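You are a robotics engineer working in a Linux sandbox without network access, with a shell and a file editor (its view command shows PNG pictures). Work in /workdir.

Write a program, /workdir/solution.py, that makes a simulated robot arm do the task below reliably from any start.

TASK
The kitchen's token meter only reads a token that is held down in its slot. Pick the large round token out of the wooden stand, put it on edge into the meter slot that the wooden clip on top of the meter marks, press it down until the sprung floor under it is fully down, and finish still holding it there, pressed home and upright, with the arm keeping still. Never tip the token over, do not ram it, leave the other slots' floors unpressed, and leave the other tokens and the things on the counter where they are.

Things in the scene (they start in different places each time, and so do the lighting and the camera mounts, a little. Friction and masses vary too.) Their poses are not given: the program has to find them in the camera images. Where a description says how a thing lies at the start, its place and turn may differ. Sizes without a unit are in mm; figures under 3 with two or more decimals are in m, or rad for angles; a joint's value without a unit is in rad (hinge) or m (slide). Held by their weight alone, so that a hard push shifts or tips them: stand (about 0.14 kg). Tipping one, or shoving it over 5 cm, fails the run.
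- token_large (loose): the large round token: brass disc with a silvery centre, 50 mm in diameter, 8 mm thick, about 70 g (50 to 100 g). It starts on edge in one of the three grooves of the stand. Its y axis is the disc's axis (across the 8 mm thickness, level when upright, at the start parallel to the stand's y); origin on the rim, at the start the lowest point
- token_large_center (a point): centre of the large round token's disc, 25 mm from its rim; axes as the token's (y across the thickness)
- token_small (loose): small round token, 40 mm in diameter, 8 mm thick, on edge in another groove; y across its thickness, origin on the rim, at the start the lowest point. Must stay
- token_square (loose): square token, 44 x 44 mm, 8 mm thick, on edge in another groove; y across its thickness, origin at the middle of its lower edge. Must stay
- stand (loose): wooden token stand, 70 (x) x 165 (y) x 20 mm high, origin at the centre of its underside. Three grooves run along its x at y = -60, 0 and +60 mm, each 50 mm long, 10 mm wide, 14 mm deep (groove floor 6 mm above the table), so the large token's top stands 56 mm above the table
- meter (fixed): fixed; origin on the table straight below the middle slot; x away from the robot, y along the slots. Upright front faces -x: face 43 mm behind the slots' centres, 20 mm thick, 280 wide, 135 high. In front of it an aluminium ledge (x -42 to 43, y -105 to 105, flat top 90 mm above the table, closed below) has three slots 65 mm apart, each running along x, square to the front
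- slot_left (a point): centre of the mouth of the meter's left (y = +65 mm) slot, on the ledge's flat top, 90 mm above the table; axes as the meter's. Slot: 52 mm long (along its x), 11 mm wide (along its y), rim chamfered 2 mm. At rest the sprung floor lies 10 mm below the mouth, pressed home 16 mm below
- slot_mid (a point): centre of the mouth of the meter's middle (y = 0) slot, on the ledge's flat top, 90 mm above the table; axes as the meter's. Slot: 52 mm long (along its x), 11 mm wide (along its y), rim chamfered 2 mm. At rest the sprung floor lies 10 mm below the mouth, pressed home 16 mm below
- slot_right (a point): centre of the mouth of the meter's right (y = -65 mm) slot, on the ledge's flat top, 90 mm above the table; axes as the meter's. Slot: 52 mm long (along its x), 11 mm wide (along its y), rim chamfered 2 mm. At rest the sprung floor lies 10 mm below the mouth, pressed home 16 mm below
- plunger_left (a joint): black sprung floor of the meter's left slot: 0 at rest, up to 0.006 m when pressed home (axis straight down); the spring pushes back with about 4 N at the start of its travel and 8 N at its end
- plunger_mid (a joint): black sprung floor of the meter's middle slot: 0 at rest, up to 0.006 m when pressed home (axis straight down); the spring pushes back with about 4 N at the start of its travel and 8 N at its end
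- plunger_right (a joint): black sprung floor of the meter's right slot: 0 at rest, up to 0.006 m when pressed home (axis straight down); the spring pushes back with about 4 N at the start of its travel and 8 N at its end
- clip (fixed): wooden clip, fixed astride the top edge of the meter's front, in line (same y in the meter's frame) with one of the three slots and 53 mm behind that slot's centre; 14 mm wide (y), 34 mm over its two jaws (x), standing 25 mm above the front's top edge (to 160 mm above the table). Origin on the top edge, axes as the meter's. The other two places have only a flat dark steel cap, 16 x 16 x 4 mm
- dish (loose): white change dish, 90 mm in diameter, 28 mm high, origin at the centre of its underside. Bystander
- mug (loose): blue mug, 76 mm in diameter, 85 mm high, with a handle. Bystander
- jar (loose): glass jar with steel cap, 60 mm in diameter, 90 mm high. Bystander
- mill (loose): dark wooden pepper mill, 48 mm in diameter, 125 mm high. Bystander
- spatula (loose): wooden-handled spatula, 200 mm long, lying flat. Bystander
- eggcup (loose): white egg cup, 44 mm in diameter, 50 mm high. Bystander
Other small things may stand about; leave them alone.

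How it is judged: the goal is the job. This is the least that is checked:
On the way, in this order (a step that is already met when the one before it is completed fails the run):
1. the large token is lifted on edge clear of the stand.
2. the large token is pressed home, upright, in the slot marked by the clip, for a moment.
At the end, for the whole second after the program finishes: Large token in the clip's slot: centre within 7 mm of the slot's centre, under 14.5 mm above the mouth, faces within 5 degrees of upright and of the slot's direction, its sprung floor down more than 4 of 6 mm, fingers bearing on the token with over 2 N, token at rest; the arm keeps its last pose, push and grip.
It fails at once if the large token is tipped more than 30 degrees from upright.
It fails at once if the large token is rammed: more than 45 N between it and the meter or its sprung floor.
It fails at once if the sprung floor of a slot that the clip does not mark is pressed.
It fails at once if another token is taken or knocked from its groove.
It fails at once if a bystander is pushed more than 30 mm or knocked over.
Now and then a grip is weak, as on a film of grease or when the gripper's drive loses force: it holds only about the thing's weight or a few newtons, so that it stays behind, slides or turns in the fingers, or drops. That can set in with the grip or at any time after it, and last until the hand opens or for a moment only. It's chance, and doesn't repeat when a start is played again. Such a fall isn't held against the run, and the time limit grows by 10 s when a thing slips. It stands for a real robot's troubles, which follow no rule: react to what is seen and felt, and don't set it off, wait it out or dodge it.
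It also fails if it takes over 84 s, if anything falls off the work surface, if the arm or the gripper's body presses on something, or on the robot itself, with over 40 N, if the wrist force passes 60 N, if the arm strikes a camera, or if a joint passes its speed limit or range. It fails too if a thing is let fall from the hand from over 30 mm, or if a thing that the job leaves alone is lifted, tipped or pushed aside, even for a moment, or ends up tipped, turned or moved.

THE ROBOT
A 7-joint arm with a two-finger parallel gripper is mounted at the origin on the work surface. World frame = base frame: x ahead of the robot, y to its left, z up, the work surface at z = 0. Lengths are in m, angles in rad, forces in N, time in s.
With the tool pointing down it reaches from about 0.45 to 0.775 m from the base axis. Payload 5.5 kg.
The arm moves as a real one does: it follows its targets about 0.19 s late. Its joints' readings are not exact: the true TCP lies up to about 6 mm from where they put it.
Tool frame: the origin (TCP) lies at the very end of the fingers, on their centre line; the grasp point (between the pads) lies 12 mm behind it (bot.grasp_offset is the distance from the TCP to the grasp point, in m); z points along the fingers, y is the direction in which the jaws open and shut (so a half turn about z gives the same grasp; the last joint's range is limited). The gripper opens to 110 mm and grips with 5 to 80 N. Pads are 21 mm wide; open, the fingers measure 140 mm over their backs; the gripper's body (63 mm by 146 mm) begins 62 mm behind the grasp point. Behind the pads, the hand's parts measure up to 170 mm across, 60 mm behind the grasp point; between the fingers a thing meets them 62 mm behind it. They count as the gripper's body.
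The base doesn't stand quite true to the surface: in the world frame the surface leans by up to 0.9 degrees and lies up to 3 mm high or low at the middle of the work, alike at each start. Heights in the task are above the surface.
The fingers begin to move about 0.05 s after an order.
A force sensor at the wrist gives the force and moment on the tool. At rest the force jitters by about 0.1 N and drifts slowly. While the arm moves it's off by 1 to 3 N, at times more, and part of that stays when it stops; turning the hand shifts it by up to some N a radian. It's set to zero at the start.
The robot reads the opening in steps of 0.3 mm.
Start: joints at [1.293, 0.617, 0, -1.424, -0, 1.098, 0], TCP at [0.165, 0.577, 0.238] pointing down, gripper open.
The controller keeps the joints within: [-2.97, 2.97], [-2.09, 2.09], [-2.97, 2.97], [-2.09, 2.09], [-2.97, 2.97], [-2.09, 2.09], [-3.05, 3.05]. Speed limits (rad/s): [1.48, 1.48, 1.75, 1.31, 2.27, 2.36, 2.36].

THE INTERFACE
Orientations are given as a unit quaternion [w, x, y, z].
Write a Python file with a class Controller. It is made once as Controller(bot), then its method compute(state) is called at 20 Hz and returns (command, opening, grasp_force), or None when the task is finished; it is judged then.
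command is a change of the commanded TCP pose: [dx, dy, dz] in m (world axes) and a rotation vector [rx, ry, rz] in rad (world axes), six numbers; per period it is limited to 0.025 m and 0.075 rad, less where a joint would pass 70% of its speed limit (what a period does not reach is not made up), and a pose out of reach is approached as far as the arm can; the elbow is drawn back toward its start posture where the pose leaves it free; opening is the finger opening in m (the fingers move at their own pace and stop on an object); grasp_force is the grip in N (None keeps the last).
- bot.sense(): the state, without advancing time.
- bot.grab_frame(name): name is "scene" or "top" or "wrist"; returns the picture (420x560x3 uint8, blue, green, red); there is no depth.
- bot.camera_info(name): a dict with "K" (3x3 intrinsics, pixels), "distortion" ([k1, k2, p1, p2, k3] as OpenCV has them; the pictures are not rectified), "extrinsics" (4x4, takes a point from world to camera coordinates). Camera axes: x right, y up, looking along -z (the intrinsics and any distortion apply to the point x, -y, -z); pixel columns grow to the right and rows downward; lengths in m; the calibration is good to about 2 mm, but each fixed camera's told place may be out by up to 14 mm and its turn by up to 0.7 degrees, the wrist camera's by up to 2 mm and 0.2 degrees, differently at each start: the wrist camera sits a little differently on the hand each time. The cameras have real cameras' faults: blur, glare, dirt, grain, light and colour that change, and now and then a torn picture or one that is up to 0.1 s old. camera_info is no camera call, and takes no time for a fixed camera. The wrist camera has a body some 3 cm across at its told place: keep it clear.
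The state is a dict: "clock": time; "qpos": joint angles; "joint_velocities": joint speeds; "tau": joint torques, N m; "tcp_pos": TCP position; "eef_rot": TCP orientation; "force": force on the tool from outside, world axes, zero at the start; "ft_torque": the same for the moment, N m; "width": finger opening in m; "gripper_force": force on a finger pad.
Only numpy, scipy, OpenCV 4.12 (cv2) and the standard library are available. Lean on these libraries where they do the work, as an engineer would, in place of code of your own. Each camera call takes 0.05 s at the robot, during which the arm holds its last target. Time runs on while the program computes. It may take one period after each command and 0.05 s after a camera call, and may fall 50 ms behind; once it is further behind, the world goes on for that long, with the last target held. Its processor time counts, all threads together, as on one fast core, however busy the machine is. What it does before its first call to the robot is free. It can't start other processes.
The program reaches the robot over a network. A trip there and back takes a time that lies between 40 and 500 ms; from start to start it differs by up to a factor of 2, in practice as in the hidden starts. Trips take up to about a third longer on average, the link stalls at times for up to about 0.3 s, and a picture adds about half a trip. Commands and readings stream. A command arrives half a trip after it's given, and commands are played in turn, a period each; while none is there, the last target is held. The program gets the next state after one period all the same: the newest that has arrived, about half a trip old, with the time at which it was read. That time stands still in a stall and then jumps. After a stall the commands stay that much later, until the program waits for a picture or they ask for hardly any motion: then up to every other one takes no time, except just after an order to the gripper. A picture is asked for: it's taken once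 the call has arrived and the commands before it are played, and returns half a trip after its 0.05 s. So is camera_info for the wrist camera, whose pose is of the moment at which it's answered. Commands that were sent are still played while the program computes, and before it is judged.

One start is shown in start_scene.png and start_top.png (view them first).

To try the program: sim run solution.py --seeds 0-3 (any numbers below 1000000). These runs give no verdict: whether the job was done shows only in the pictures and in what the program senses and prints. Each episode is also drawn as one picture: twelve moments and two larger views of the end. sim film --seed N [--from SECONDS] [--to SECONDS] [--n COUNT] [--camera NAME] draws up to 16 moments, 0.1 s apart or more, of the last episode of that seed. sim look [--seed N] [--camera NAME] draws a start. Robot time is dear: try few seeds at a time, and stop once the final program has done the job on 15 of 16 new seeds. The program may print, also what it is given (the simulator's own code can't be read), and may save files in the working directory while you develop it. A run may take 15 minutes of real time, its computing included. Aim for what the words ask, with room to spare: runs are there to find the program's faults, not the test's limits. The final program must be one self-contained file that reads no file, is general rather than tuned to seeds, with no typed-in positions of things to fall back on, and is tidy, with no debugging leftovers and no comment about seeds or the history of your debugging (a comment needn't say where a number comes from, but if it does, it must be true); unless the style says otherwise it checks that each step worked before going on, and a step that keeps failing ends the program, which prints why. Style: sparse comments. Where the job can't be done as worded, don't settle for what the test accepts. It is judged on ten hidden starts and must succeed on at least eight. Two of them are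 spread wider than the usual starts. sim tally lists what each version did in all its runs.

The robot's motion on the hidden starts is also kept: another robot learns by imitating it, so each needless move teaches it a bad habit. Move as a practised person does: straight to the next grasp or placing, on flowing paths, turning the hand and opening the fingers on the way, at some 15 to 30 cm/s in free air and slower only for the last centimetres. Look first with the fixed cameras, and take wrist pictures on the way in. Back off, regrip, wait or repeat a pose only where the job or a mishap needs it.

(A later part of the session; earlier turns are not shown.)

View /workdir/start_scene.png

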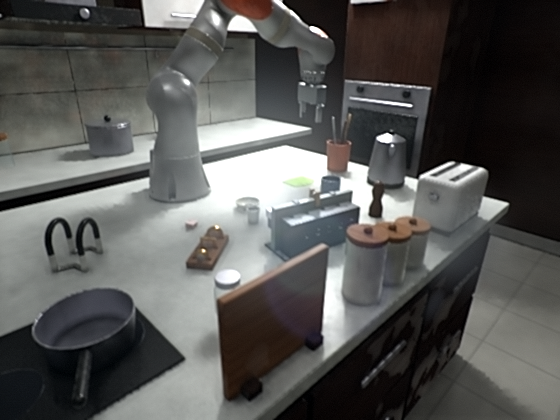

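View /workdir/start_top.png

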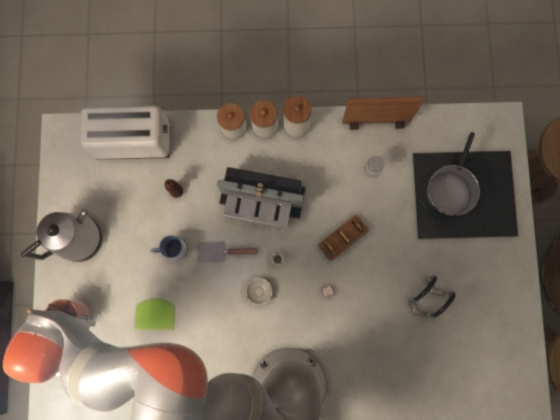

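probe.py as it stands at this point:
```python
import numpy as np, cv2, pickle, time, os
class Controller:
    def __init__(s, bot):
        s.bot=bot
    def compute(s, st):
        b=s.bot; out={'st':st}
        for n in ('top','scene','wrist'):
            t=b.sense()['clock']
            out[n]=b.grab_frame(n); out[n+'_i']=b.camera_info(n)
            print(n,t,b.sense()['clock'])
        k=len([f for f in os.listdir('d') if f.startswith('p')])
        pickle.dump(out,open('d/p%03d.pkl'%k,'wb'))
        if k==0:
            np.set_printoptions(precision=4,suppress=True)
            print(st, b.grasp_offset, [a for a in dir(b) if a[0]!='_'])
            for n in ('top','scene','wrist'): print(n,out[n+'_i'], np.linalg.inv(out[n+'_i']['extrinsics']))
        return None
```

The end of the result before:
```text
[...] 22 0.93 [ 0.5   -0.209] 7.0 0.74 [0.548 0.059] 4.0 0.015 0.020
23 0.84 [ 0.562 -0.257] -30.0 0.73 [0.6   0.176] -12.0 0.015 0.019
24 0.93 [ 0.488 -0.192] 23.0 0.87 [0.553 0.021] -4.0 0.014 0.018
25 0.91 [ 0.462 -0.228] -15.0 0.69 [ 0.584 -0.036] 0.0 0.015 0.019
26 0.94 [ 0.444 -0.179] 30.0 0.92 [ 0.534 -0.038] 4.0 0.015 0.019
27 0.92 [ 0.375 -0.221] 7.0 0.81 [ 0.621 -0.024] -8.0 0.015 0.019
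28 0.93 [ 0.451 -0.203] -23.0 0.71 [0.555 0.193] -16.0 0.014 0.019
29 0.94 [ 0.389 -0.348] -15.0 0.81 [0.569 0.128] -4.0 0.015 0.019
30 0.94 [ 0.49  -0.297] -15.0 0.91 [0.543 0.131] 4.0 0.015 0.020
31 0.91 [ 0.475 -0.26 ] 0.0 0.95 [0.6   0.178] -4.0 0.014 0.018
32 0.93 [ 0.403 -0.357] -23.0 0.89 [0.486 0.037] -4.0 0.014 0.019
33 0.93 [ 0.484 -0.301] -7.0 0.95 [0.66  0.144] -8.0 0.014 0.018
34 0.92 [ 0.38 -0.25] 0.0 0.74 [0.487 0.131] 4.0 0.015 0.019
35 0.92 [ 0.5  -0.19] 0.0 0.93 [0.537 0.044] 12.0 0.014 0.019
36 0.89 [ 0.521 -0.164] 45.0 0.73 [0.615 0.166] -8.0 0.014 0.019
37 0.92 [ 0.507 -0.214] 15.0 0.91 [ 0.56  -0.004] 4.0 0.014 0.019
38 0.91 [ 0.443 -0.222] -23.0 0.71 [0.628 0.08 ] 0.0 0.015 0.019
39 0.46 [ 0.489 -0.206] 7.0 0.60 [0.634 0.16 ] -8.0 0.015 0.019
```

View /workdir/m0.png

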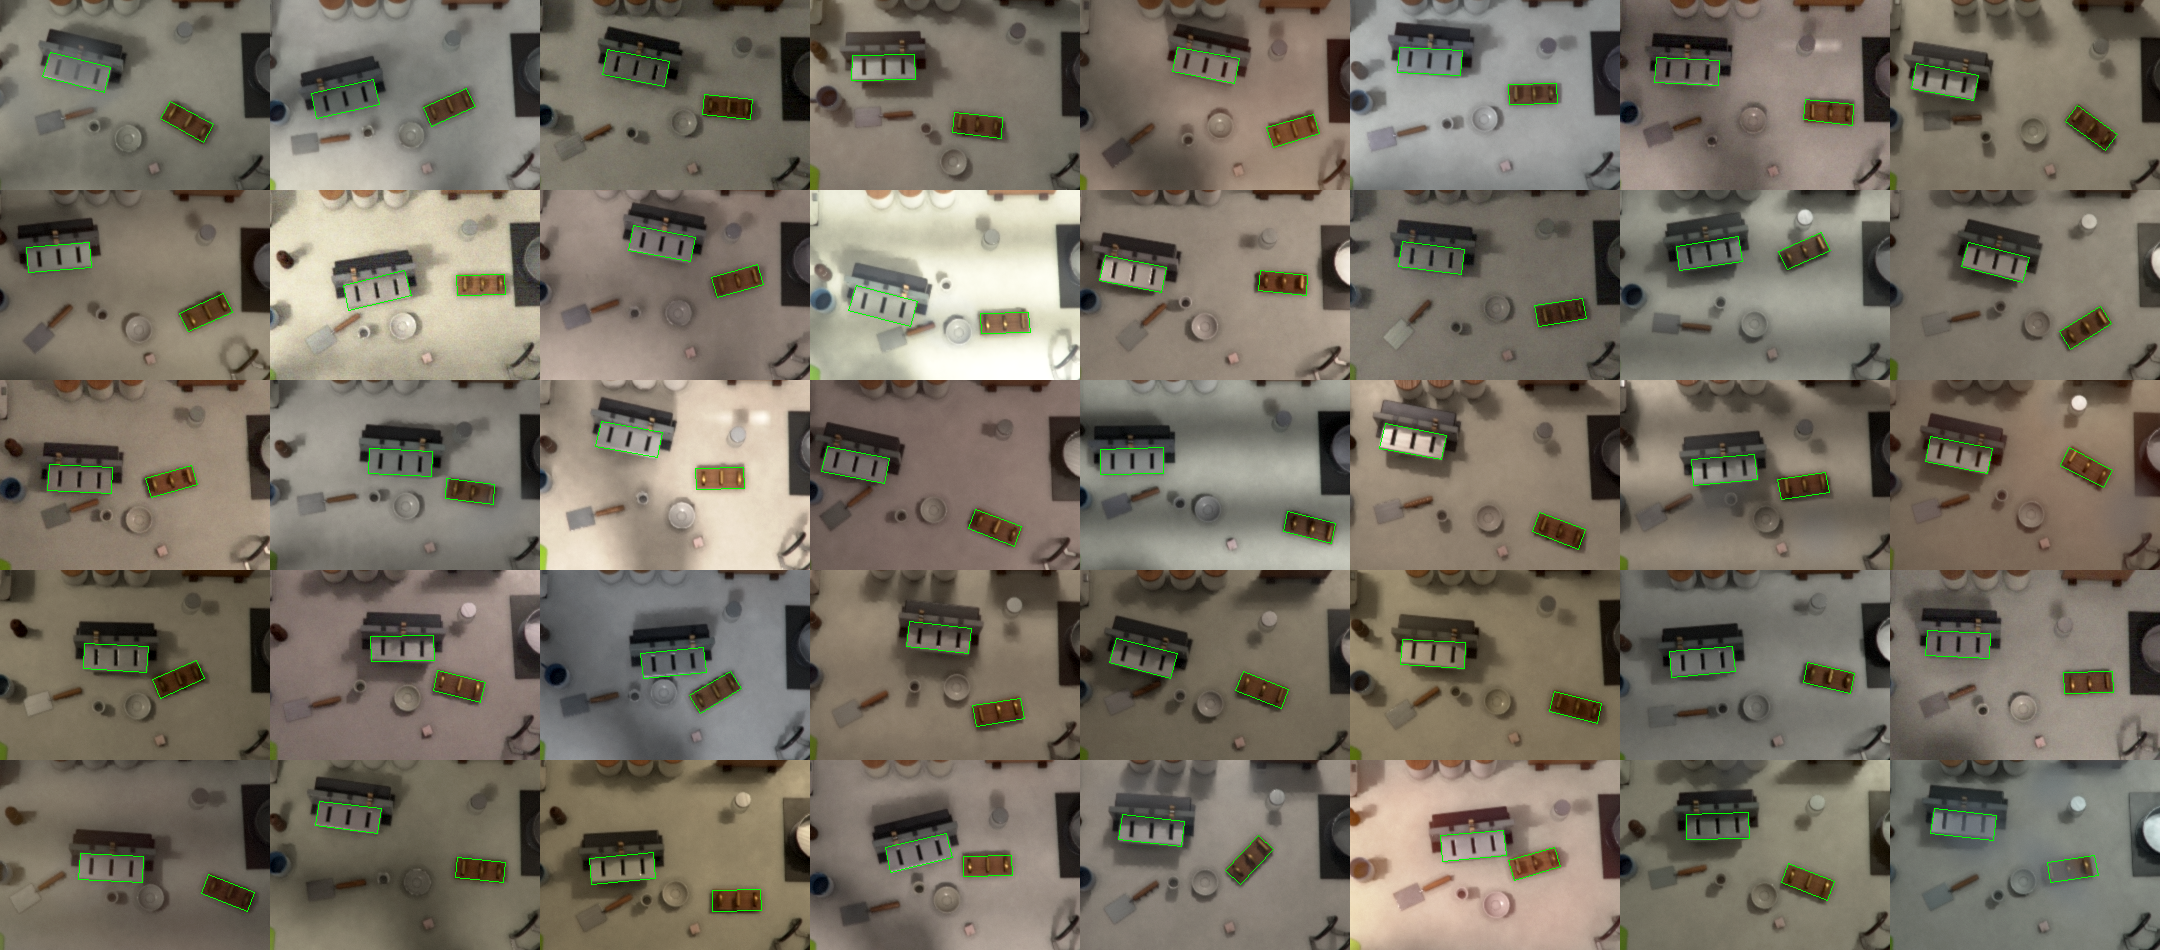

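```bash
cd /workdir; cat vis.py > probe.py; cat >> probe.py <<'E'
import pickle,os
def down(yaw): return Rot.from_euler('z',yaw)*Rot.from_euler('y',np.pi)
def tool(st):
    T=np.eye(4); T[:3,:3]=Rot.from_quat(np.roll(st['eef_rot'],-1)).as_matrix(); T[:3,3]=st['tcp_pos']; return T
class Controller:
    def __init__(s,bot):
        s.bot=bot; s.g=s.run(); s.w=.05; s.log=[]; s.pics=[]
    def compute(s,st):
        s.st=st
        c=next(s.g,None); s.log.append((st,s.p.copy()))
        return c
    def go(s,p,R,v=.25):
        p0,R0=s.p.copy(),s.R; rv=(R*R0.inv()).as_rotvec()
        n=int(max(np.linalg.norm(p-p0)/v,np.linalg.norm(rv)/.7,.5)*20)
        for i in range(1,n+1):
            f=.5-.5*np.cos(np.pi*i/n); q=p0+(p-p0)*f; Q=Rot.from_rotvec(rv*f)*R0
            r=np.hypot(*p0[:2])*(1-f)+f*np.hypot(*p[:2]); q[:2]*=r/np.hypot(*q[:2])
            c=np.r_[q-s.p,(Q*s.R.inv()).as_rotvec()]; s.p,s.R=q,Q
            yield c,s.w,40
    def snap(s,tag):
        for i in range(3): yield np.zeros(6),s.w,40
        t=s.st['clock']
        im=s.bot.grab_frame('wrist'); st=s.bot.sense(); I=s.bot.camera_info('wrist'); st2=s.bot.sense()
        s.pics.append((tag,im,st,I,st2))
        print(tag,t,st['clock'],st2['clock'],(st['tcp_pos']-s.p)*1e3,(st2['tcp_pos']-s.p)*1e3,np.linalg.inv(I['extrinsics']@tool(st2))[:3,3]*1e3)
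    def run(s):
        np.set_printoptions(precision=2,suppress=True)
        s.p=s.st['tcp_pos'].copy(); s.R=Rot.from_matrix(tool(s.st)[:3,:3])
        I=s.bot.camera_info('top'); im=s.bot.grab_frame('top'); v=View(im,I,I['extrinsics'])
        a,S=search(v,warmth,stand_template,[.45,-.1,.02],.42,np.radians(np.arange(-90,90,7.5)),.005)
        b,M=search(v,lightness,ledge_template,[.62,0,.09],.42,np.radians(np.arange(-44,45,4)),.004)
        for tag,T,o in(('m',M,[-.05,0,.11]),('s',S,[-.03,.11,.15]),('s',S,[-.03,.04,.09]),('s',S,[0,0,.06]),('s',S,[-.03,0,.15]),('m',M,[-.03,-.03,.07]),('m',M,[-.01,0,.05])):
            yield from s.go(apply(T,o),down(yaw_of(T)))
            yield from s.snap(tag)
        pickle.dump(dict(top=(im,I),S=S,M=M,pics=s.pics,log=s.log),open('d/s%d.pkl'%(S[0,3]*1e4),'wb'))
E
sim run probe.py --seeds 0-2; python3 -c "
import cv2,numpy as np,pickle,glob
r=[]
for f in sorted(glob.glob('d/s*.pkl')):
    d=pickle.load(open(f,'rb')); im=[p[1] for p in d['pics']]+[d['top'][0]]
    r+=[np.hstack(im[:4]),np.hstack(im[4:])]
cv2.imwrite('m0.png',np.vstack(r[:2]));cv2.imwrite('m1.png',np.vstack(r[2:]))"
```

View /workdir/m0.png

View /workdir/m1.png

```text
seed 0: ran (20.58 s)
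  peaks (forces smoothed over 0.04 s; joint_speed as a share of its limit): {'wrist_N': 2.51, 'joint_speed': 0.43}
  printed:
    m 3.1417 4.0583 4.6 [ 0.   -0.01  0.01] [ 0.   -0.01 -0.  ] [ -78.72   10.76 -136.79]
    s 5.7417 6.7833 7.35 [0.13 0.19 0.03] [-0. -0. -0.] [ -78.73   10.75 -136.79]
    s 8.0583 8.975 9.5917 [0.13 0.2  0.21] [-0.   -0.01 -0.  ] [ -78.73   10.76 -136.79]
    s 10.225 11.1667 11.725 [-0.03  0.18  0.12] [ 0.01 -0.01  0.  ] [ -78.72   10.75 -136.79]
    s 12.425 13.275 13.9333 [ 0.13 -0.08 -0.32] [-0. -0. -0.] [ -78.73   10.75 -136.79]
    m 15.5417 16.3417 16.95 [-0.05 -0.3   0.  ] [-0.   -0.01 -0.  ] [ -78.73   10.76 -136.79]
    m 17.6583 18.4917 19.0333 [-0.2  -0.16  0.12] [-0.   -0.   -0.01] [ -78.73   10.75 -136.8 ]
seed 1: ran (18.4 s)
  peaks (forces smoothed over 0.04 s; joint_speed as a share of its limit): {'wrist_N': 3.91, 'joint_speed': 0.54}
  printed:
    m 2.7417 3.5917 4.0417 [-0.01  0.12  0.01] [ 0. -0.  0.] [ -78.73   10.76 -136.79]
    s 5.1417 5.9 6.4083 [0.21 0.43 0.06] [ 0. -0.  0.] [ -78.73   10.76 -136.79]
    s 7.0667 7.7583 8.3 [-0.17  0.4   0.39] [ 0. -0.  0.] [ -78.72   10.76 -136.79]
    s 9.0083 9.7 10.1667 [-0.24  0.13  0.15] [-0. -0.  0.] [ -78.73   10.76 -136.79]
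    s 10.8083 11.575 12.125 [ 0.21  0.04 -0.5 ] [-0.  0. -0.] [ -78.73   10.75 -136.79]
    m 13.5333 14.3667 14.85 [ 0.08 -0.3   0.01] [-0. -0.  0.] [ -78.73   10.76 -136.79]
    m 15.5333 16.35 16.8583 [-0.02 -0.1   0.04] [ 0. -0.  0.] [ -78.73   10.76 -136.79]
seed 2: ran (17.72 s)
  peaks (forces smoothed over 0.04 s; joint_speed as a share of its limit): {'wrist_N': 3.07, 'joint_speed': 0.46}
  printed:
    m 3.2 3.9667 4.3833 [-0.01  0.08  0.01] [ 0.  0. -0.] [ -78.72   10.76 -136.8 ]
    s 5.4167 6.1833 6.6667 [0.25 0.36 0.06] [0.01 0.   0.  ] [ -78.72   10.76 -136.79]
    s 7.35 7.9083 8.4417 [0.13 0.93 0.83] [0. 0. 0.] [ -78.72   10.76 -136.79]
    s 9.0917 9.775 10.1667 [-0.14  0.22  0.15] [0. 0. 0.] [ -78.72   10.76 -136.79]
    s 10.8 11.475 11.8917 [ 0.32 -0.08 -0.7 ] [ 0.01 -0.   -0.  ] [ -78.72   10.76 -136.79]
    m 13.225 13.9917 14.3833 [-0.03 -0.26  0.01] [ 0.   -0.01 -0.  ] [ -78.72   10.76 -136.8 ]
    m 15.025 15.7667 16.2333 [-0.04 -0.09  0.03] [ 0.   -0.01 -0.  ] [ -78.72   10.76 -136.8 ]
seed 0 drawn, picture: /workdir/pics/film_5_0.png
seed 1 drawn, picture: /workdir/pics/film_5_1.png
seed 2 drawn, picture: /workdir/pics/film_5_2.png
3 run
```

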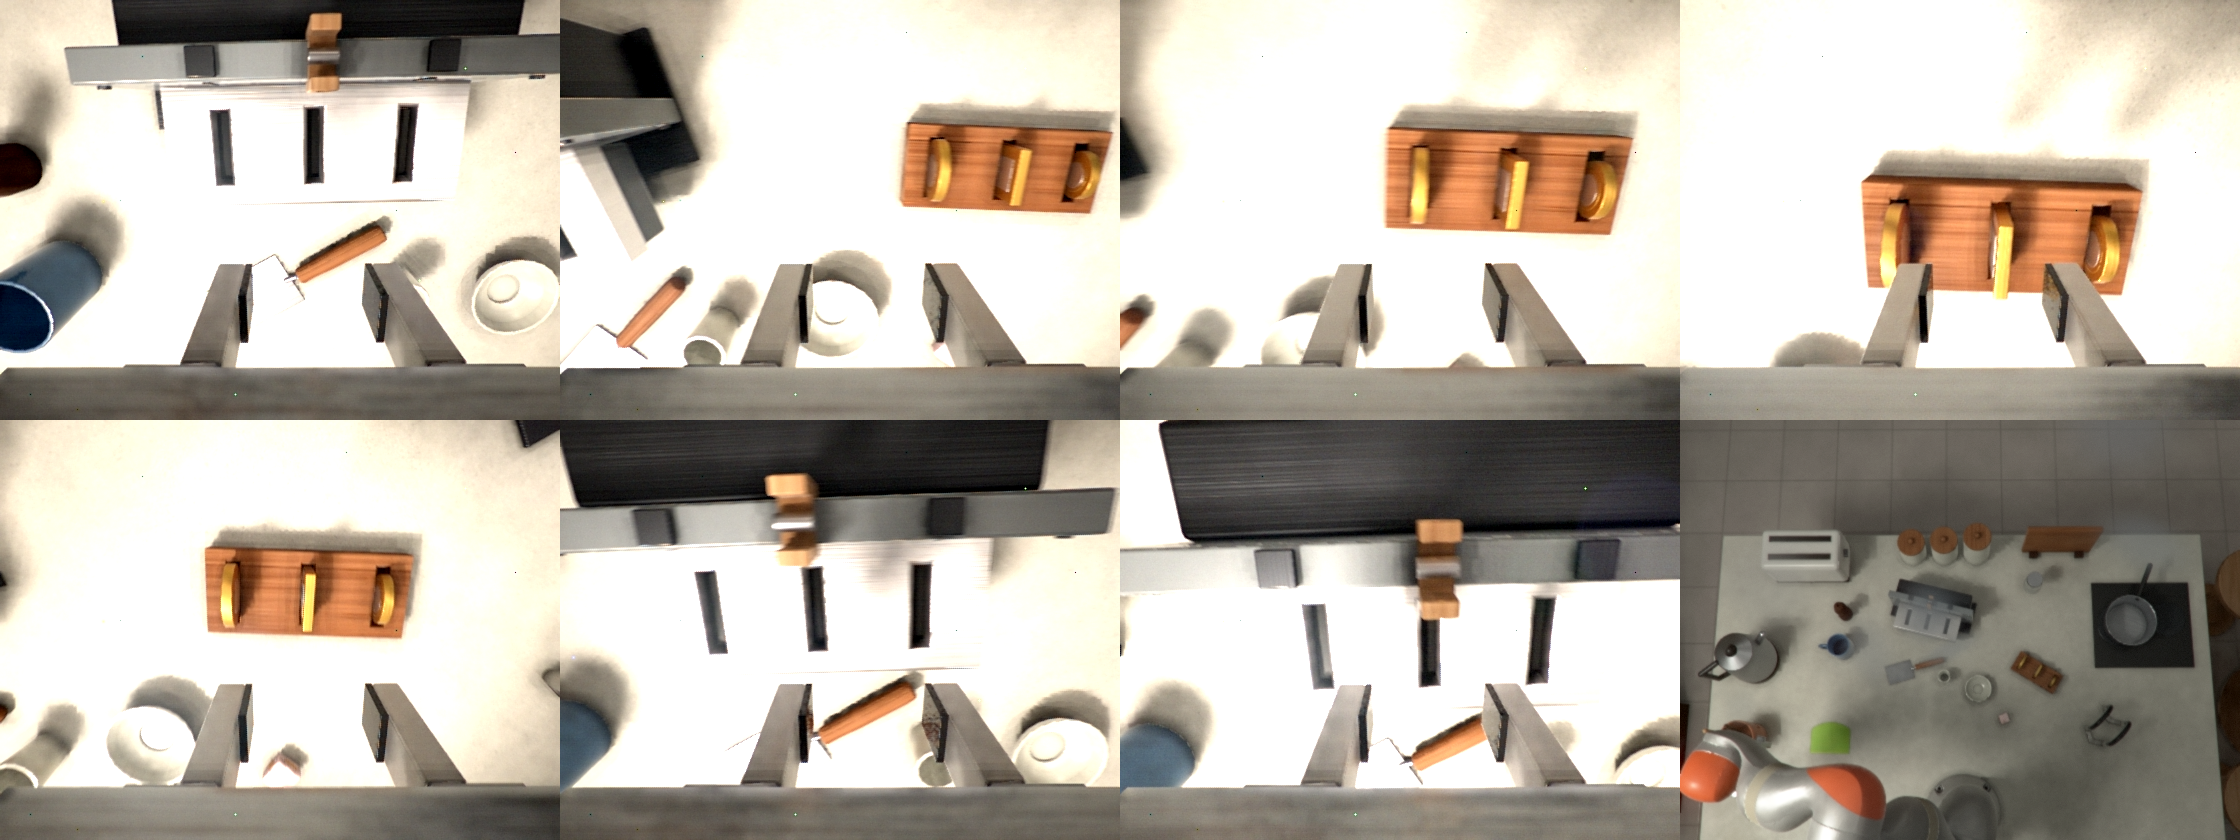

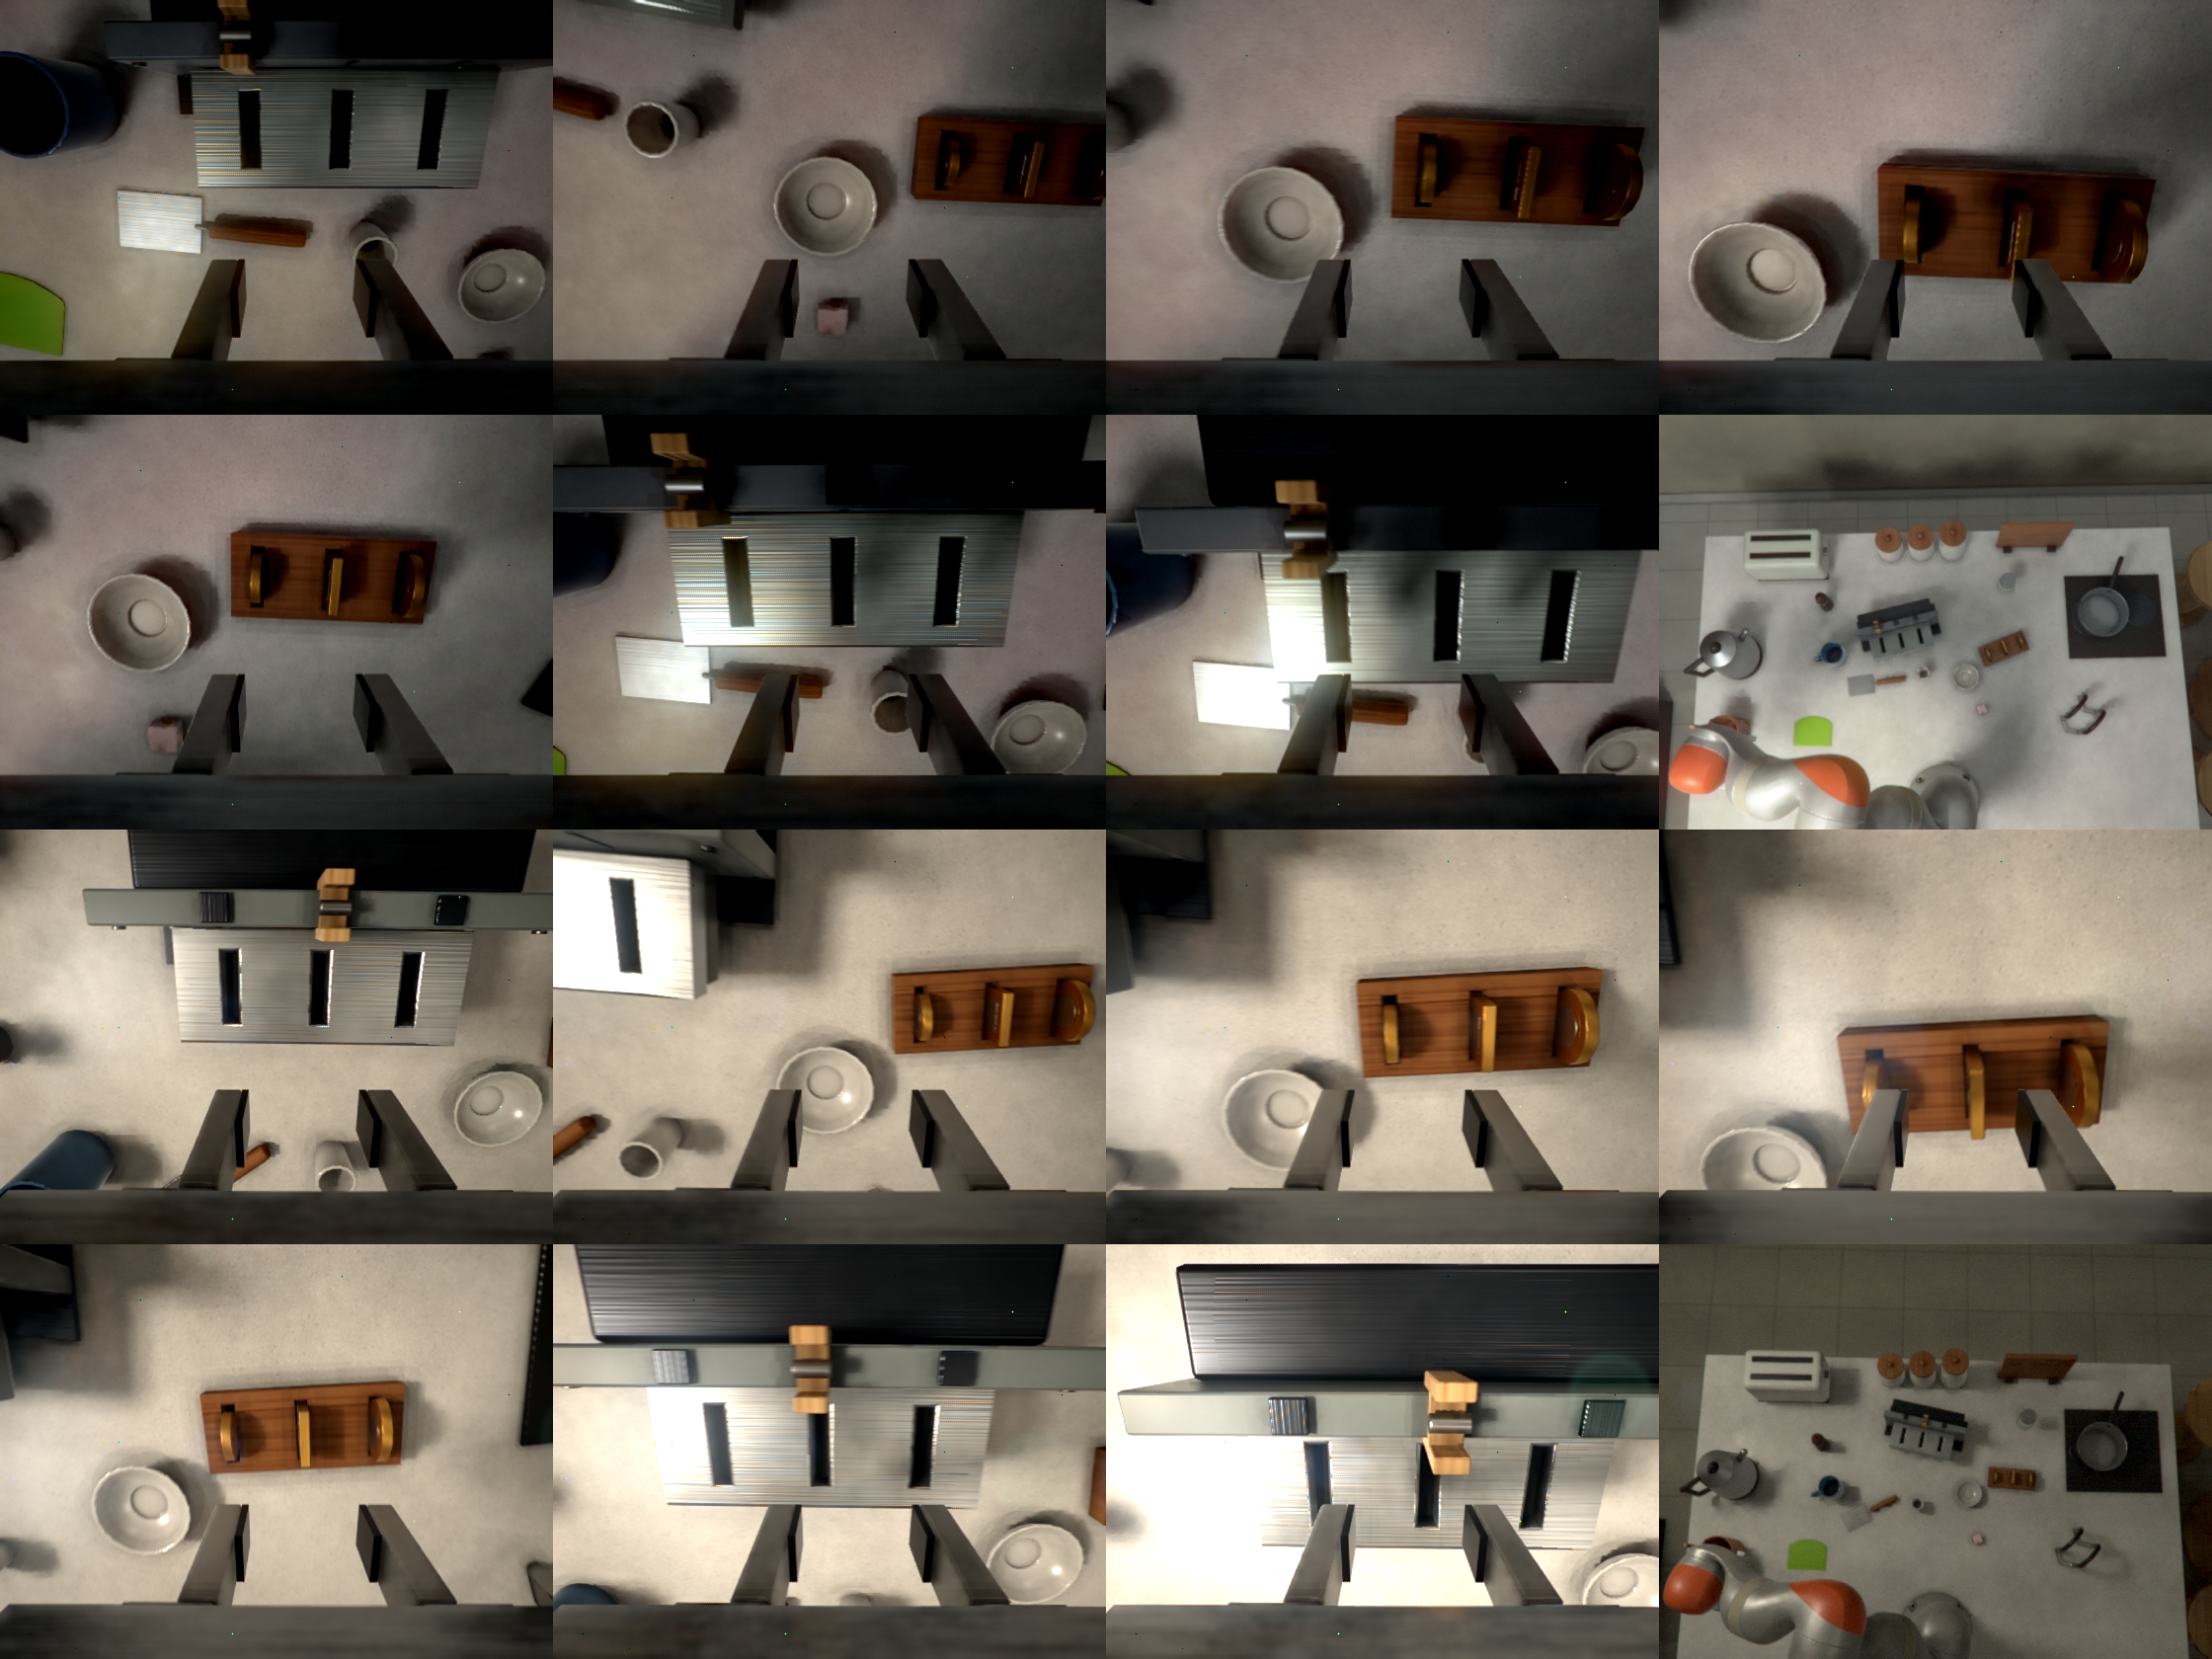

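```bash
cd /workdir; cat > t2.py <<'E'
from probe import *
import glob
r=[]
for f in sorted(glob.glob('d/s*.pkl')):
    d=pickle.load(open(f,'rb')); P=d['pics']
    z=lambda im:cv2.resize(im,None,fx=3,fy=3,interpolation=cv2.INTER_CUBIC)
    _,im,st,I,st2=P[4]
    v=View(im,I,I['extrinsics']@tool(st2)); Z=z(im); w=st['width']/2; print(w)
    for s in(1,-1):
      for x in(-.0105,.0105):
        for zz in np.arange(0,.061,.01):
            cv2.circle(Z,tuple(((v.project([x,s*w,-zz])+.5)*3-.5).round().astype(int)),1,(0,255,0),-1)
    r.append(np.hstack([z(P[0][1][70:220,150:510]),Z[720:1170,510:1440]]))
cv2.imwrite('m0.png',np.vstack(r))
E
python3 t2.py
```

View /workdir/m0.png

```text
0.025009999999999998
0.025009999999999998
0.025009999999999998
```

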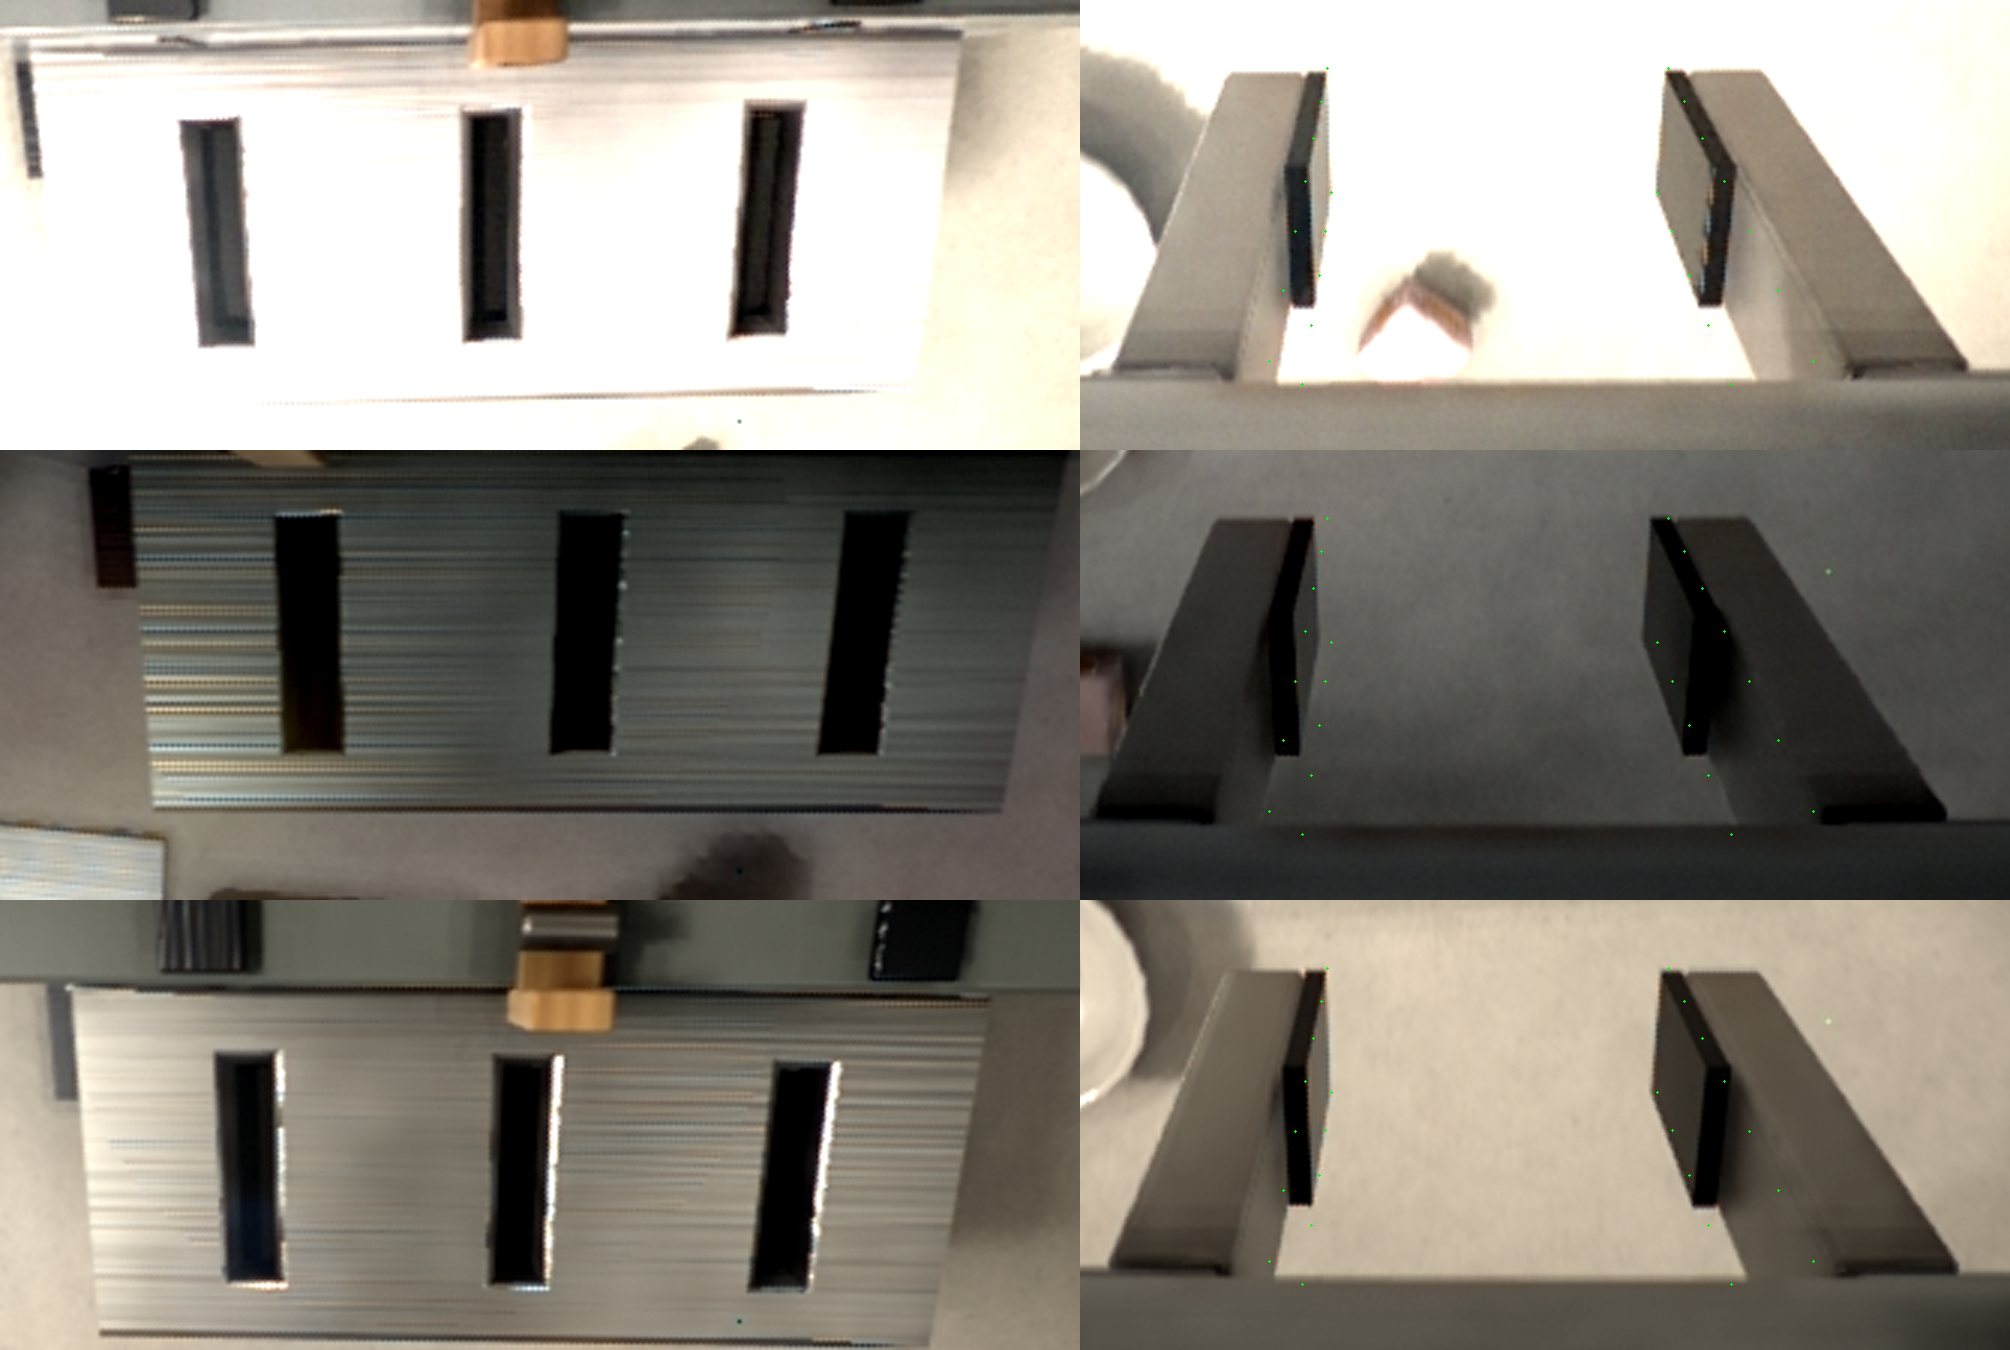

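```bash
cd /workdir; cat > t3.py <<'E'
import pickle,glob,numpy as np
np.set_printoptions(precision=2,suppress=True,linewidth=150)
d=pickle.load(open(sorted(glob.glob('d/s*.pkl'))[0],'rb'))
for st,p in d['log'][:125]: print('%.3f'%st['clock'],p*1e3,st['tcp_pos']*1e3,st['force'],'%.1f'%(st['width']*1e3))
E
python3 t3.py
```

```text
0.000 [165.07 576.86 237.47] [164.55 577.03 237.51] [0. 0. 0.] 110.4
0.633 [166.65 576.36 237.35] [164.55 577.02 237.51] [-0.03  0.01 -0.03] 110.4
0.658 [169.28 575.52 237.15] [164.55 577.02 237.51] [-0.07  0.02  0.01] 110.4
0.708 [172.97 574.32 236.87] [164.55 577.02 237.51] [-0.05 -0.04 -0.01] 110.4
0.758 [177.71 572.74 236.52] [164.55 577.03 237.51] [-0.02  0.03  0.06] 110.4
0.808 [183.51 570.75 236.08] [164.55 577.02 237.51] [ 0.03 -0.06  0.05] 110.4
0.858 [190.36 568.31 235.58] [164.55 577.02 237.51] [-0.   -0.1   0.05] 110.4
0.883 [198.26 565.38 235.  ] [164.55 577.02 237.51] [-0.04  0.02  0.04] 110.4
0.933 [207.2  561.92 234.35] [164.55 577.02 237.51] [-0.02  0.04 -0.09] 110.4
0.983 [217.17 557.87 233.64] [164.55 577.02 237.51] [0.   0.01 0.01] 110.4
1.033 [228.14 553.18 232.86] [164.55 577.02 237.51] [0.03 0.02 0.03] 110.4
1.083 [240.08 547.77 232.02] [164.55 577.02 237.51] [ 0.   -0.01 -0.  ] 110.4
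1.125 [252.95 541.6  231.12] [164.55 577.02 237.51] [-0.04 -0.01 -0.01] 110.4
1.175 [266.69 534.59 230.17] [164.55 577.02 237.51] [ 0.02 -0.08 -0.04] 110.4
1.225 [281.23 526.68 229.18] [164.57 577.02 237.51] [-0.02 -0.01  0.08] 107.4
1.275 [296.48 517.83 228.13] [164.68 576.99 237.51] [-0.23 -0.02  0.11] 93.6
1.358 [312.33 507.97 227.05] [165.43 576.75 237.44] [-0.73  0.95 -0.38] 62.8
1.408 [328.65 497.09 225.93] [166.72 576.34 237.34] [-0.99  1.04 -0.45] 54.6
1.458 [345.31 485.17 224.78] [168.82 575.67 237.18] [-0.86  0.15 -0.48] 51.5
1.508 [362.15 472.2  223.61] [171.85 574.69 236.95] [-0.34  0.79 -0.36] 50.6
1.592 [379.01 458.23 222.41] [179.09 572.27 236.41] [-1.43  1.41  0.6 ] 50.0
1.642 [395.71 443.31 221.2 ] [184.78 570.3  235.98] [-0.44  0.7   1.9 ] 50.0
1.692 [412.1  427.52 219.98] [191.53 567.89 235.49] [-0.87 -0.   -0.57] 50.0
1.742 [428.   410.97 218.76] [199.3  564.99 234.92] [-0.48  1.01  0.19] 50.0
1.750 [443.26 393.8  217.53] [200.7  564.46 234.81] [-1.08  1.61 -0.29] 50.0
1.800 [457.77 376.15 216.31] [209.68 560.94 234.16] [-1.86  1.41 -0.39] 50.0
1.850 [471.4  358.21 215.1 ] [219.66 556.83 233.45] [ 0.32  0.06 -0.66] 50.0
1.900 [484.09 340.13 213.9 ] [230.65 552.07 232.67] [0.22 0.15 0.07] 50.0
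1.950 [495.77 322.11 212.73] [242.59 546.61 231.83] [ 1.73  0.44 -0.9 ] 50.0
2.058 [506.41 304.3  211.58] [271.5  532.04 229.82] [0.45 0.78 0.35] 50.0
2.108 [516.03 286.88 210.46] [286.1  523.94 228.82] [0.25 1.1  0.68] 50.0
2.158 [524.63 269.98 209.38] [301.37 514.88 227.78] [-1.01  0.8  -0.93] 50.0
2.200 [532.27 253.74 208.34] [314.5  506.59 226.87] [-1.51 -0.35  0.43] 50.0
2.250 [538.98 238.28 207.34] [330.68 495.71 225.76] [1.96 0.34 1.83] 50.0
2.300 [544.83 223.68 206.39] [347.16 483.81 224.62] [1.11 2.39 1.7 ] 50.0
2.350 [549.9  210.02 205.49] [363.8  470.91 223.45] [ 1.48  0.84 -0.89] 50.0
2.400 [554.25 197.37 204.65] [380.43 457.03 222.26] [ 1.65 -0.37 -1.55] 50.0
2.408 [557.96 185.75 203.88] [383.19 454.63 222.07] [ 3.13  0.2  -0.41] 50.0
2.425 [561.1  175.21 203.16] [388.69 449.75 221.67] [ 1.87  0.44 -1.75] 50.0
2.475 [563.72 165.77 202.51] [405.01 434.52 220.46] [ 0.58  1.   -0.  ] 50.0
2.525 [565.89 157.43 201.93] [420.92 418.52 219.25] [-0.32 -1.01 -0.31] 50.0
2.575 [567.66 150.21 201.43] [436.27 401.85 218.03] [ 1.05 -0.82  0.66] 50.0
2.625 [569.08 144.11 201.  ] [450.94 384.66 216.82] [ 3.1  -1.5  -0.06] 50.0
2.642 [570.19 139.12 200.64] [455.65 378.84 216.42] [ 2.5  -1.2  -0.45] 50.0
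2.692 [571.02 135.24 200.36] [469.23 361.19 215.23] [ 1.8  -1.1  -0.45] 50.0
2.742 [571.6  132.47 200.16] [481.89 343.38 214.04] [ 4.01  1.06 -2.96] 50.0
2.792 [571.94 130.82 200.04] [493.58 325.6  212.88] [ 3.89 -1.29 -2.09] 50.0
2.842 [572.05 130.26 200.  ] [504.27 308.01 211.74] [ 2.66 -2.45  0.51] 50.0
3.017 [572.05 130.26 200.  ] [533.94 250.01 208.03] [ 1.72 -6.19  2.25] 50.0
3.067 [572.05 130.26 200.  ] [540.34 234.98 207.06] [ 2.65 -1.76  0.43] 50.0
3.092 [572.05 130.26 200.  ] [543.23 227.78 206.6 ] [ 3.43 -0.45  0.7 ] 50.0
3.142 [571.94 128.96 199.85] [548.43 214.08 205.71] [ 2.83 -3.02  0.21] 50.0
4.600 [571.62 125.05 199.39] [572.05 130.26 200.  ] [ 2.09 -2.9  -0.06] 50.0
4.600 [571.04 118.59 198.64] [572.05 130.26 200.  ] [ 2.09 -2.9  -0.06] 50.0
4.650 [570.14 109.66 197.62] [572.05 130.26 200.  ] [ 2.09 -2.88 -0.07] 50.0
4.700 [568.87  98.38 196.34] [572.05 130.26 200.  ] [ 2.   -2.88 -0.01] 50.0
4.750 [567.11  84.92 194.82] [572.05 130.26 200.  ] [ 2.05 -3.02  0.05] 50.0
4.800 [564.79  69.5  193.11] [572.05 130.26 199.99] [ 2.09 -2.9  -0.07] 50.0
4.842 [561.8   52.4  191.23] [572.05 130.26 200.  ] [ 2.04 -2.87 -0.  ] 50.0
4.892 [558.07  33.97 189.23] [572.05 130.26 200.  ] [ 2.07 -2.95 -0.11] 50.0
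4.942 [553.55  14.59 187.13] [572.05 130.26 200.  ] [ 2.08 -2.95  0.01] 50.0
4.992 [548.26  -5.28 185.  ] [572.05 130.26 200.  ] [ 2.09 -3.04 -0.01] 50.0
5.108 [542.23 -25.17 182.87] [572.05 130.26 200.  ] [ 1.99 -3.    0.03] 50.0
5.158 [535.61 -44.59 180.77] [572.05 130.26 200.  ] [ 1.95 -2.98 -0.05] 50.0
5.208 [528.57 -63.08 178.77] [572.05 130.26 200.  ] [ 2.04 -2.97 -0.09] 50.0
5.292 [521.38 -80.22 176.89] [572.05 130.26 200.  ] [ 2.02 -2.97  0.03] 50.0
5.342 [514.31 -95.63 175.18] [572.03 130.18 199.98] [ 2.05 -2.57  0.08] 50.0
5.392 [ 507.67 -109.04  173.66] [571.97 129.57 199.9 ] [ 1.94 -1.58 -0.22] 50.0
5.442 [ 501.76 -120.23  172.38] [571.83 127.75 199.68] [ 2.03 -1.57  0.49] 50.0
5.500 [ 496.86 -129.04  171.36] [571.43 123.46 199.14] [ 1.46 -1.79  0.45] 50.0
5.550 [ 493.18 -135.39  170.61] [570.94 117.59 198.49] [ 2.26 -0.41  1.67] 50.0
5.600 [ 490.9  -139.21  170.15] [570.17 109.54 197.57] [ 2.23 -0.63  0.96] 50.0
5.650 [ 490.13 -140.49  170.  ] [569.06  99.3  196.42] [ 1.58 -1.1   1.17] 50.0
5.692 [ 490.13 -140.49  170.  ] [567.84  89.1  195.3 ] [ 3.37 -0.92  2.34] 50.0
5.692 [ 490.13 -140.49  170.  ] [567.84  89.1  195.3 ] [ 3.37 -0.92  2.34] 50.0
5.692 [ 490.13 -140.49  170.  ] [567.84  89.1  195.3 ] [ 3.37 -0.92  2.34] 50.0
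5.742 [ 489.38 -142.    168.53] [565.88  75.2  193.75] [ 3.38 -2.77  1.77] 50.0
7.400 [ 487.18 -146.4   164.27] [ 490.13 -140.5   170.  ] [ 1.83 -3.53 -0.07] 50.0
7.492 [ 483.65 -153.22  157.63] [ 490.13 -140.5   170.  ] [ 1.84 -3.51 -0.12] 50.0
7.542 [ 479.05 -161.77  149.27] [ 490.13 -140.5   170.  ] [ 1.87 -3.34 -0.04] 50.0
7.592 [ 473.74 -171.2   140.  ] [ 490.13 -140.5   170.  ] [ 1.85 -3.53 -0.13] 50.0
7.642 [ 468.22 -180.55  130.73] [ 490.13 -140.49  169.99] [ 1.89 -3.47 -0.09] 50.0
7.708 [ 463.07 -188.91  122.37] [ 490.13 -140.49  170.  ] [ 1.8  -3.5  -0.06] 50.0
7.758 [ 458.85 -195.48  115.73] [ 490.13 -140.49  170.  ] [ 1.85 -3.47 -0.12] 50.0
7.808 [ 456.09 -199.67  111.47] [ 490.13 -140.49  170.  ] [ 1.89 -3.51 -0.18] 50.0
7.858 [ 455.13 -201.11  110.  ] [ 490.13 -140.49  170.  ] [ 1.83 -3.56 -0.12] 50.0
7.908 [ 455.13 -201.11  110.  ] [ 490.13 -140.5   170.  ] [ 1.84 -3.54 -0.15] 50.0
7.958 [ 455.13 -201.11  110.  ] [ 490.13 -140.49  170.  ] [ 1.84 -3.51 -0.09] 50.0
8.008 [ 455.13 -201.11  110.  ] [ 490.13 -140.49  170.  ] [ 1.84 -3.52 -0.04] 50.0
8.058 [ 455.32 -202.34  109.27] [ 490.13 -140.49  170.  ] [ 1.9  -3.5  -0.19] 50.0
9.633 [ 455.84 -205.91  107.14] [ 455.13 -201.11  110.  ] [ 1.85 -3.78  0.06] 50.0
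9.633 [ 456.62 -211.46  103.82] [ 455.13 -201.11  110.  ] [ 1.85 -3.78  0.06] 50.0
9.633 [ 457.55 -218.43   99.64] [ 455.13 -201.11  110.  ] [ 1.85 -3.78  0.06] 50.0
9.683 [ 458.51 -226.12   95.  ] [ 455.13 -201.12  110.  ] [ 1.84 -3.83  0.06] 50.0
9.733 [ 459.39 -233.78   90.36] [ 455.13 -201.12  110.  ] [ 1.78 -3.8   0.02] 50.0
9.783 [ 460.12 -240.65   86.18] [ 455.13 -201.12  109.99] [ 1.8  -3.85  0.03] 50.0
9.833 [ 460.67 -246.08   82.86] [ 455.13 -201.12  110.  ] [ 1.78 -3.89  0.12] 50.0
9.983 [ 461.   -249.56   80.73] [ 455.13 -201.12  110.  ] [ 1.8  -3.81  0.03] 50.0
10.033 [ 461.11 -250.75   80.  ] [ 455.13 -201.12  110.  ] [ 1.83 -3.83  0.01] 50.0
10.075 [ 461.11 -250.75   80.  ] [ 455.13 -201.11  110.  ] [ 1.71 -3.86  0.15] 50.0
10.125 [ 461.11 -250.75   80.  ] [ 455.13 -201.12  110.  ] [ 1.81 -3.78  0.01] 50.0
10.175 [ 461.11 -250.75   80.  ] [ 455.14 -201.15  109.97] [ 1.73 -3.45  0.23] 50.0
10.225 [ 460.48 -250.39   82.2 ] [ 455.21 -201.36  109.81] [ 1.39 -3.52  0.21] 50.0
11.775 [ 458.63 -249.32   88.59] [ 461.11 -250.75   80.  ] [ 1.82 -3.72 -0.17] 50.0
11.825 [ 455.76 -247.66   98.55] [ 461.11 -250.76   80.  ] [ 1.81 -3.72 -0.09] 50.0
11.900 [ 452.14 -245.57  111.09] [ 461.11 -250.76   80.  ] [ 1.8  -3.76 -0.23] 50.0
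11.950 [ 448.12 -243.25  125.  ] [ 461.11 -250.76   80.  ] [ 1.78 -3.75 -0.29] 50.0
12.000 [ 444.11 -240.94  138.91] [ 461.11 -250.76   80.  ] [ 1.76 -3.71 -0.16] 50.0
12.042 [ 440.49 -238.84  151.45] [ 461.11 -250.76   80.  ] [ 1.76 -3.74 -0.18] 50.0
12.042 [ 437.61 -237.19  161.41] [ 461.11 -250.76   80.  ] [ 1.76 -3.74 -0.18] 50.0
12.050 [ 435.77 -236.12  167.8 ] [ 461.11 -250.76   80.  ] [ 1.69 -3.72 -0.21] 50.0
12.100 [ 435.13 -235.75  170.  ] [ 461.11 -250.76   80.  ] [ 1.74 -3.79 -0.26] 50.0
12.150 [ 435.13 -235.75  170.  ] [ 461.11 -250.76   80.  ] [ 1.79 -3.73 -0.2 ] 50.0
12.200 [ 435.13 -235.75  170.  ] [ 461.11 -250.76   80.  ] [ 1.81 -3.71 -0.15] 50.0
12.250 [ 435.13 -235.75  170.  ] [ 461.11 -250.76   79.99] [ 1.81 -3.7  -0.22] 50.0
12.425 [ 435.88 -234.95  169.97] [ 461.06 -250.72   80.07] [ 1.8  -3.59 -0.76] 50.0
13.983 [ 438.12 -232.55  169.88] [ 435.13 -235.76  170.  ] [ 1.73 -3.8  -0.03] 50.0
14.017 [ 441.8  -228.52  169.74] [ 435.13 -235.75  170.  ] [ 1.73 -3.8  -0.01] 50.0
14.017 [ 446.84 -222.86  169.54] [ 435.13 -235.75  170.  ] [ 1.73 -3.8  -0.01] 50.0
14.050 [ 453.11 -215.53  169.28] [ 435.13 -235.76  170.  ] [ 1.64 -3.74 -0.08] 50.0
14.100 [ 460.47 -206.54  168.98] [ 435.13 -235.76  170.  ] [ 1.67 -3.75  0.02] 50.0
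14.150 [ 468.75 -195.9   168.63] [ 435.13 -235.76  170.  ] [ 1.69 -3.71 -0.04] 50.0
14.200 [ 477.73 -183.63  168.24] [ 435.13 -235.76  170.  ] [ 1.78 -3.74 -0.06] 50.0
14.333 [ 487.2  -169.82  167.81] [ 435.13 -235.76  170.  ] [ 1.73 -3.77 -0.07] 50.0
14.383 [ 496.9  -154.59  167.34] [ 435.13 -235.76  170.  ] [ 1.69 -3.8  -0.15] 50.0
```

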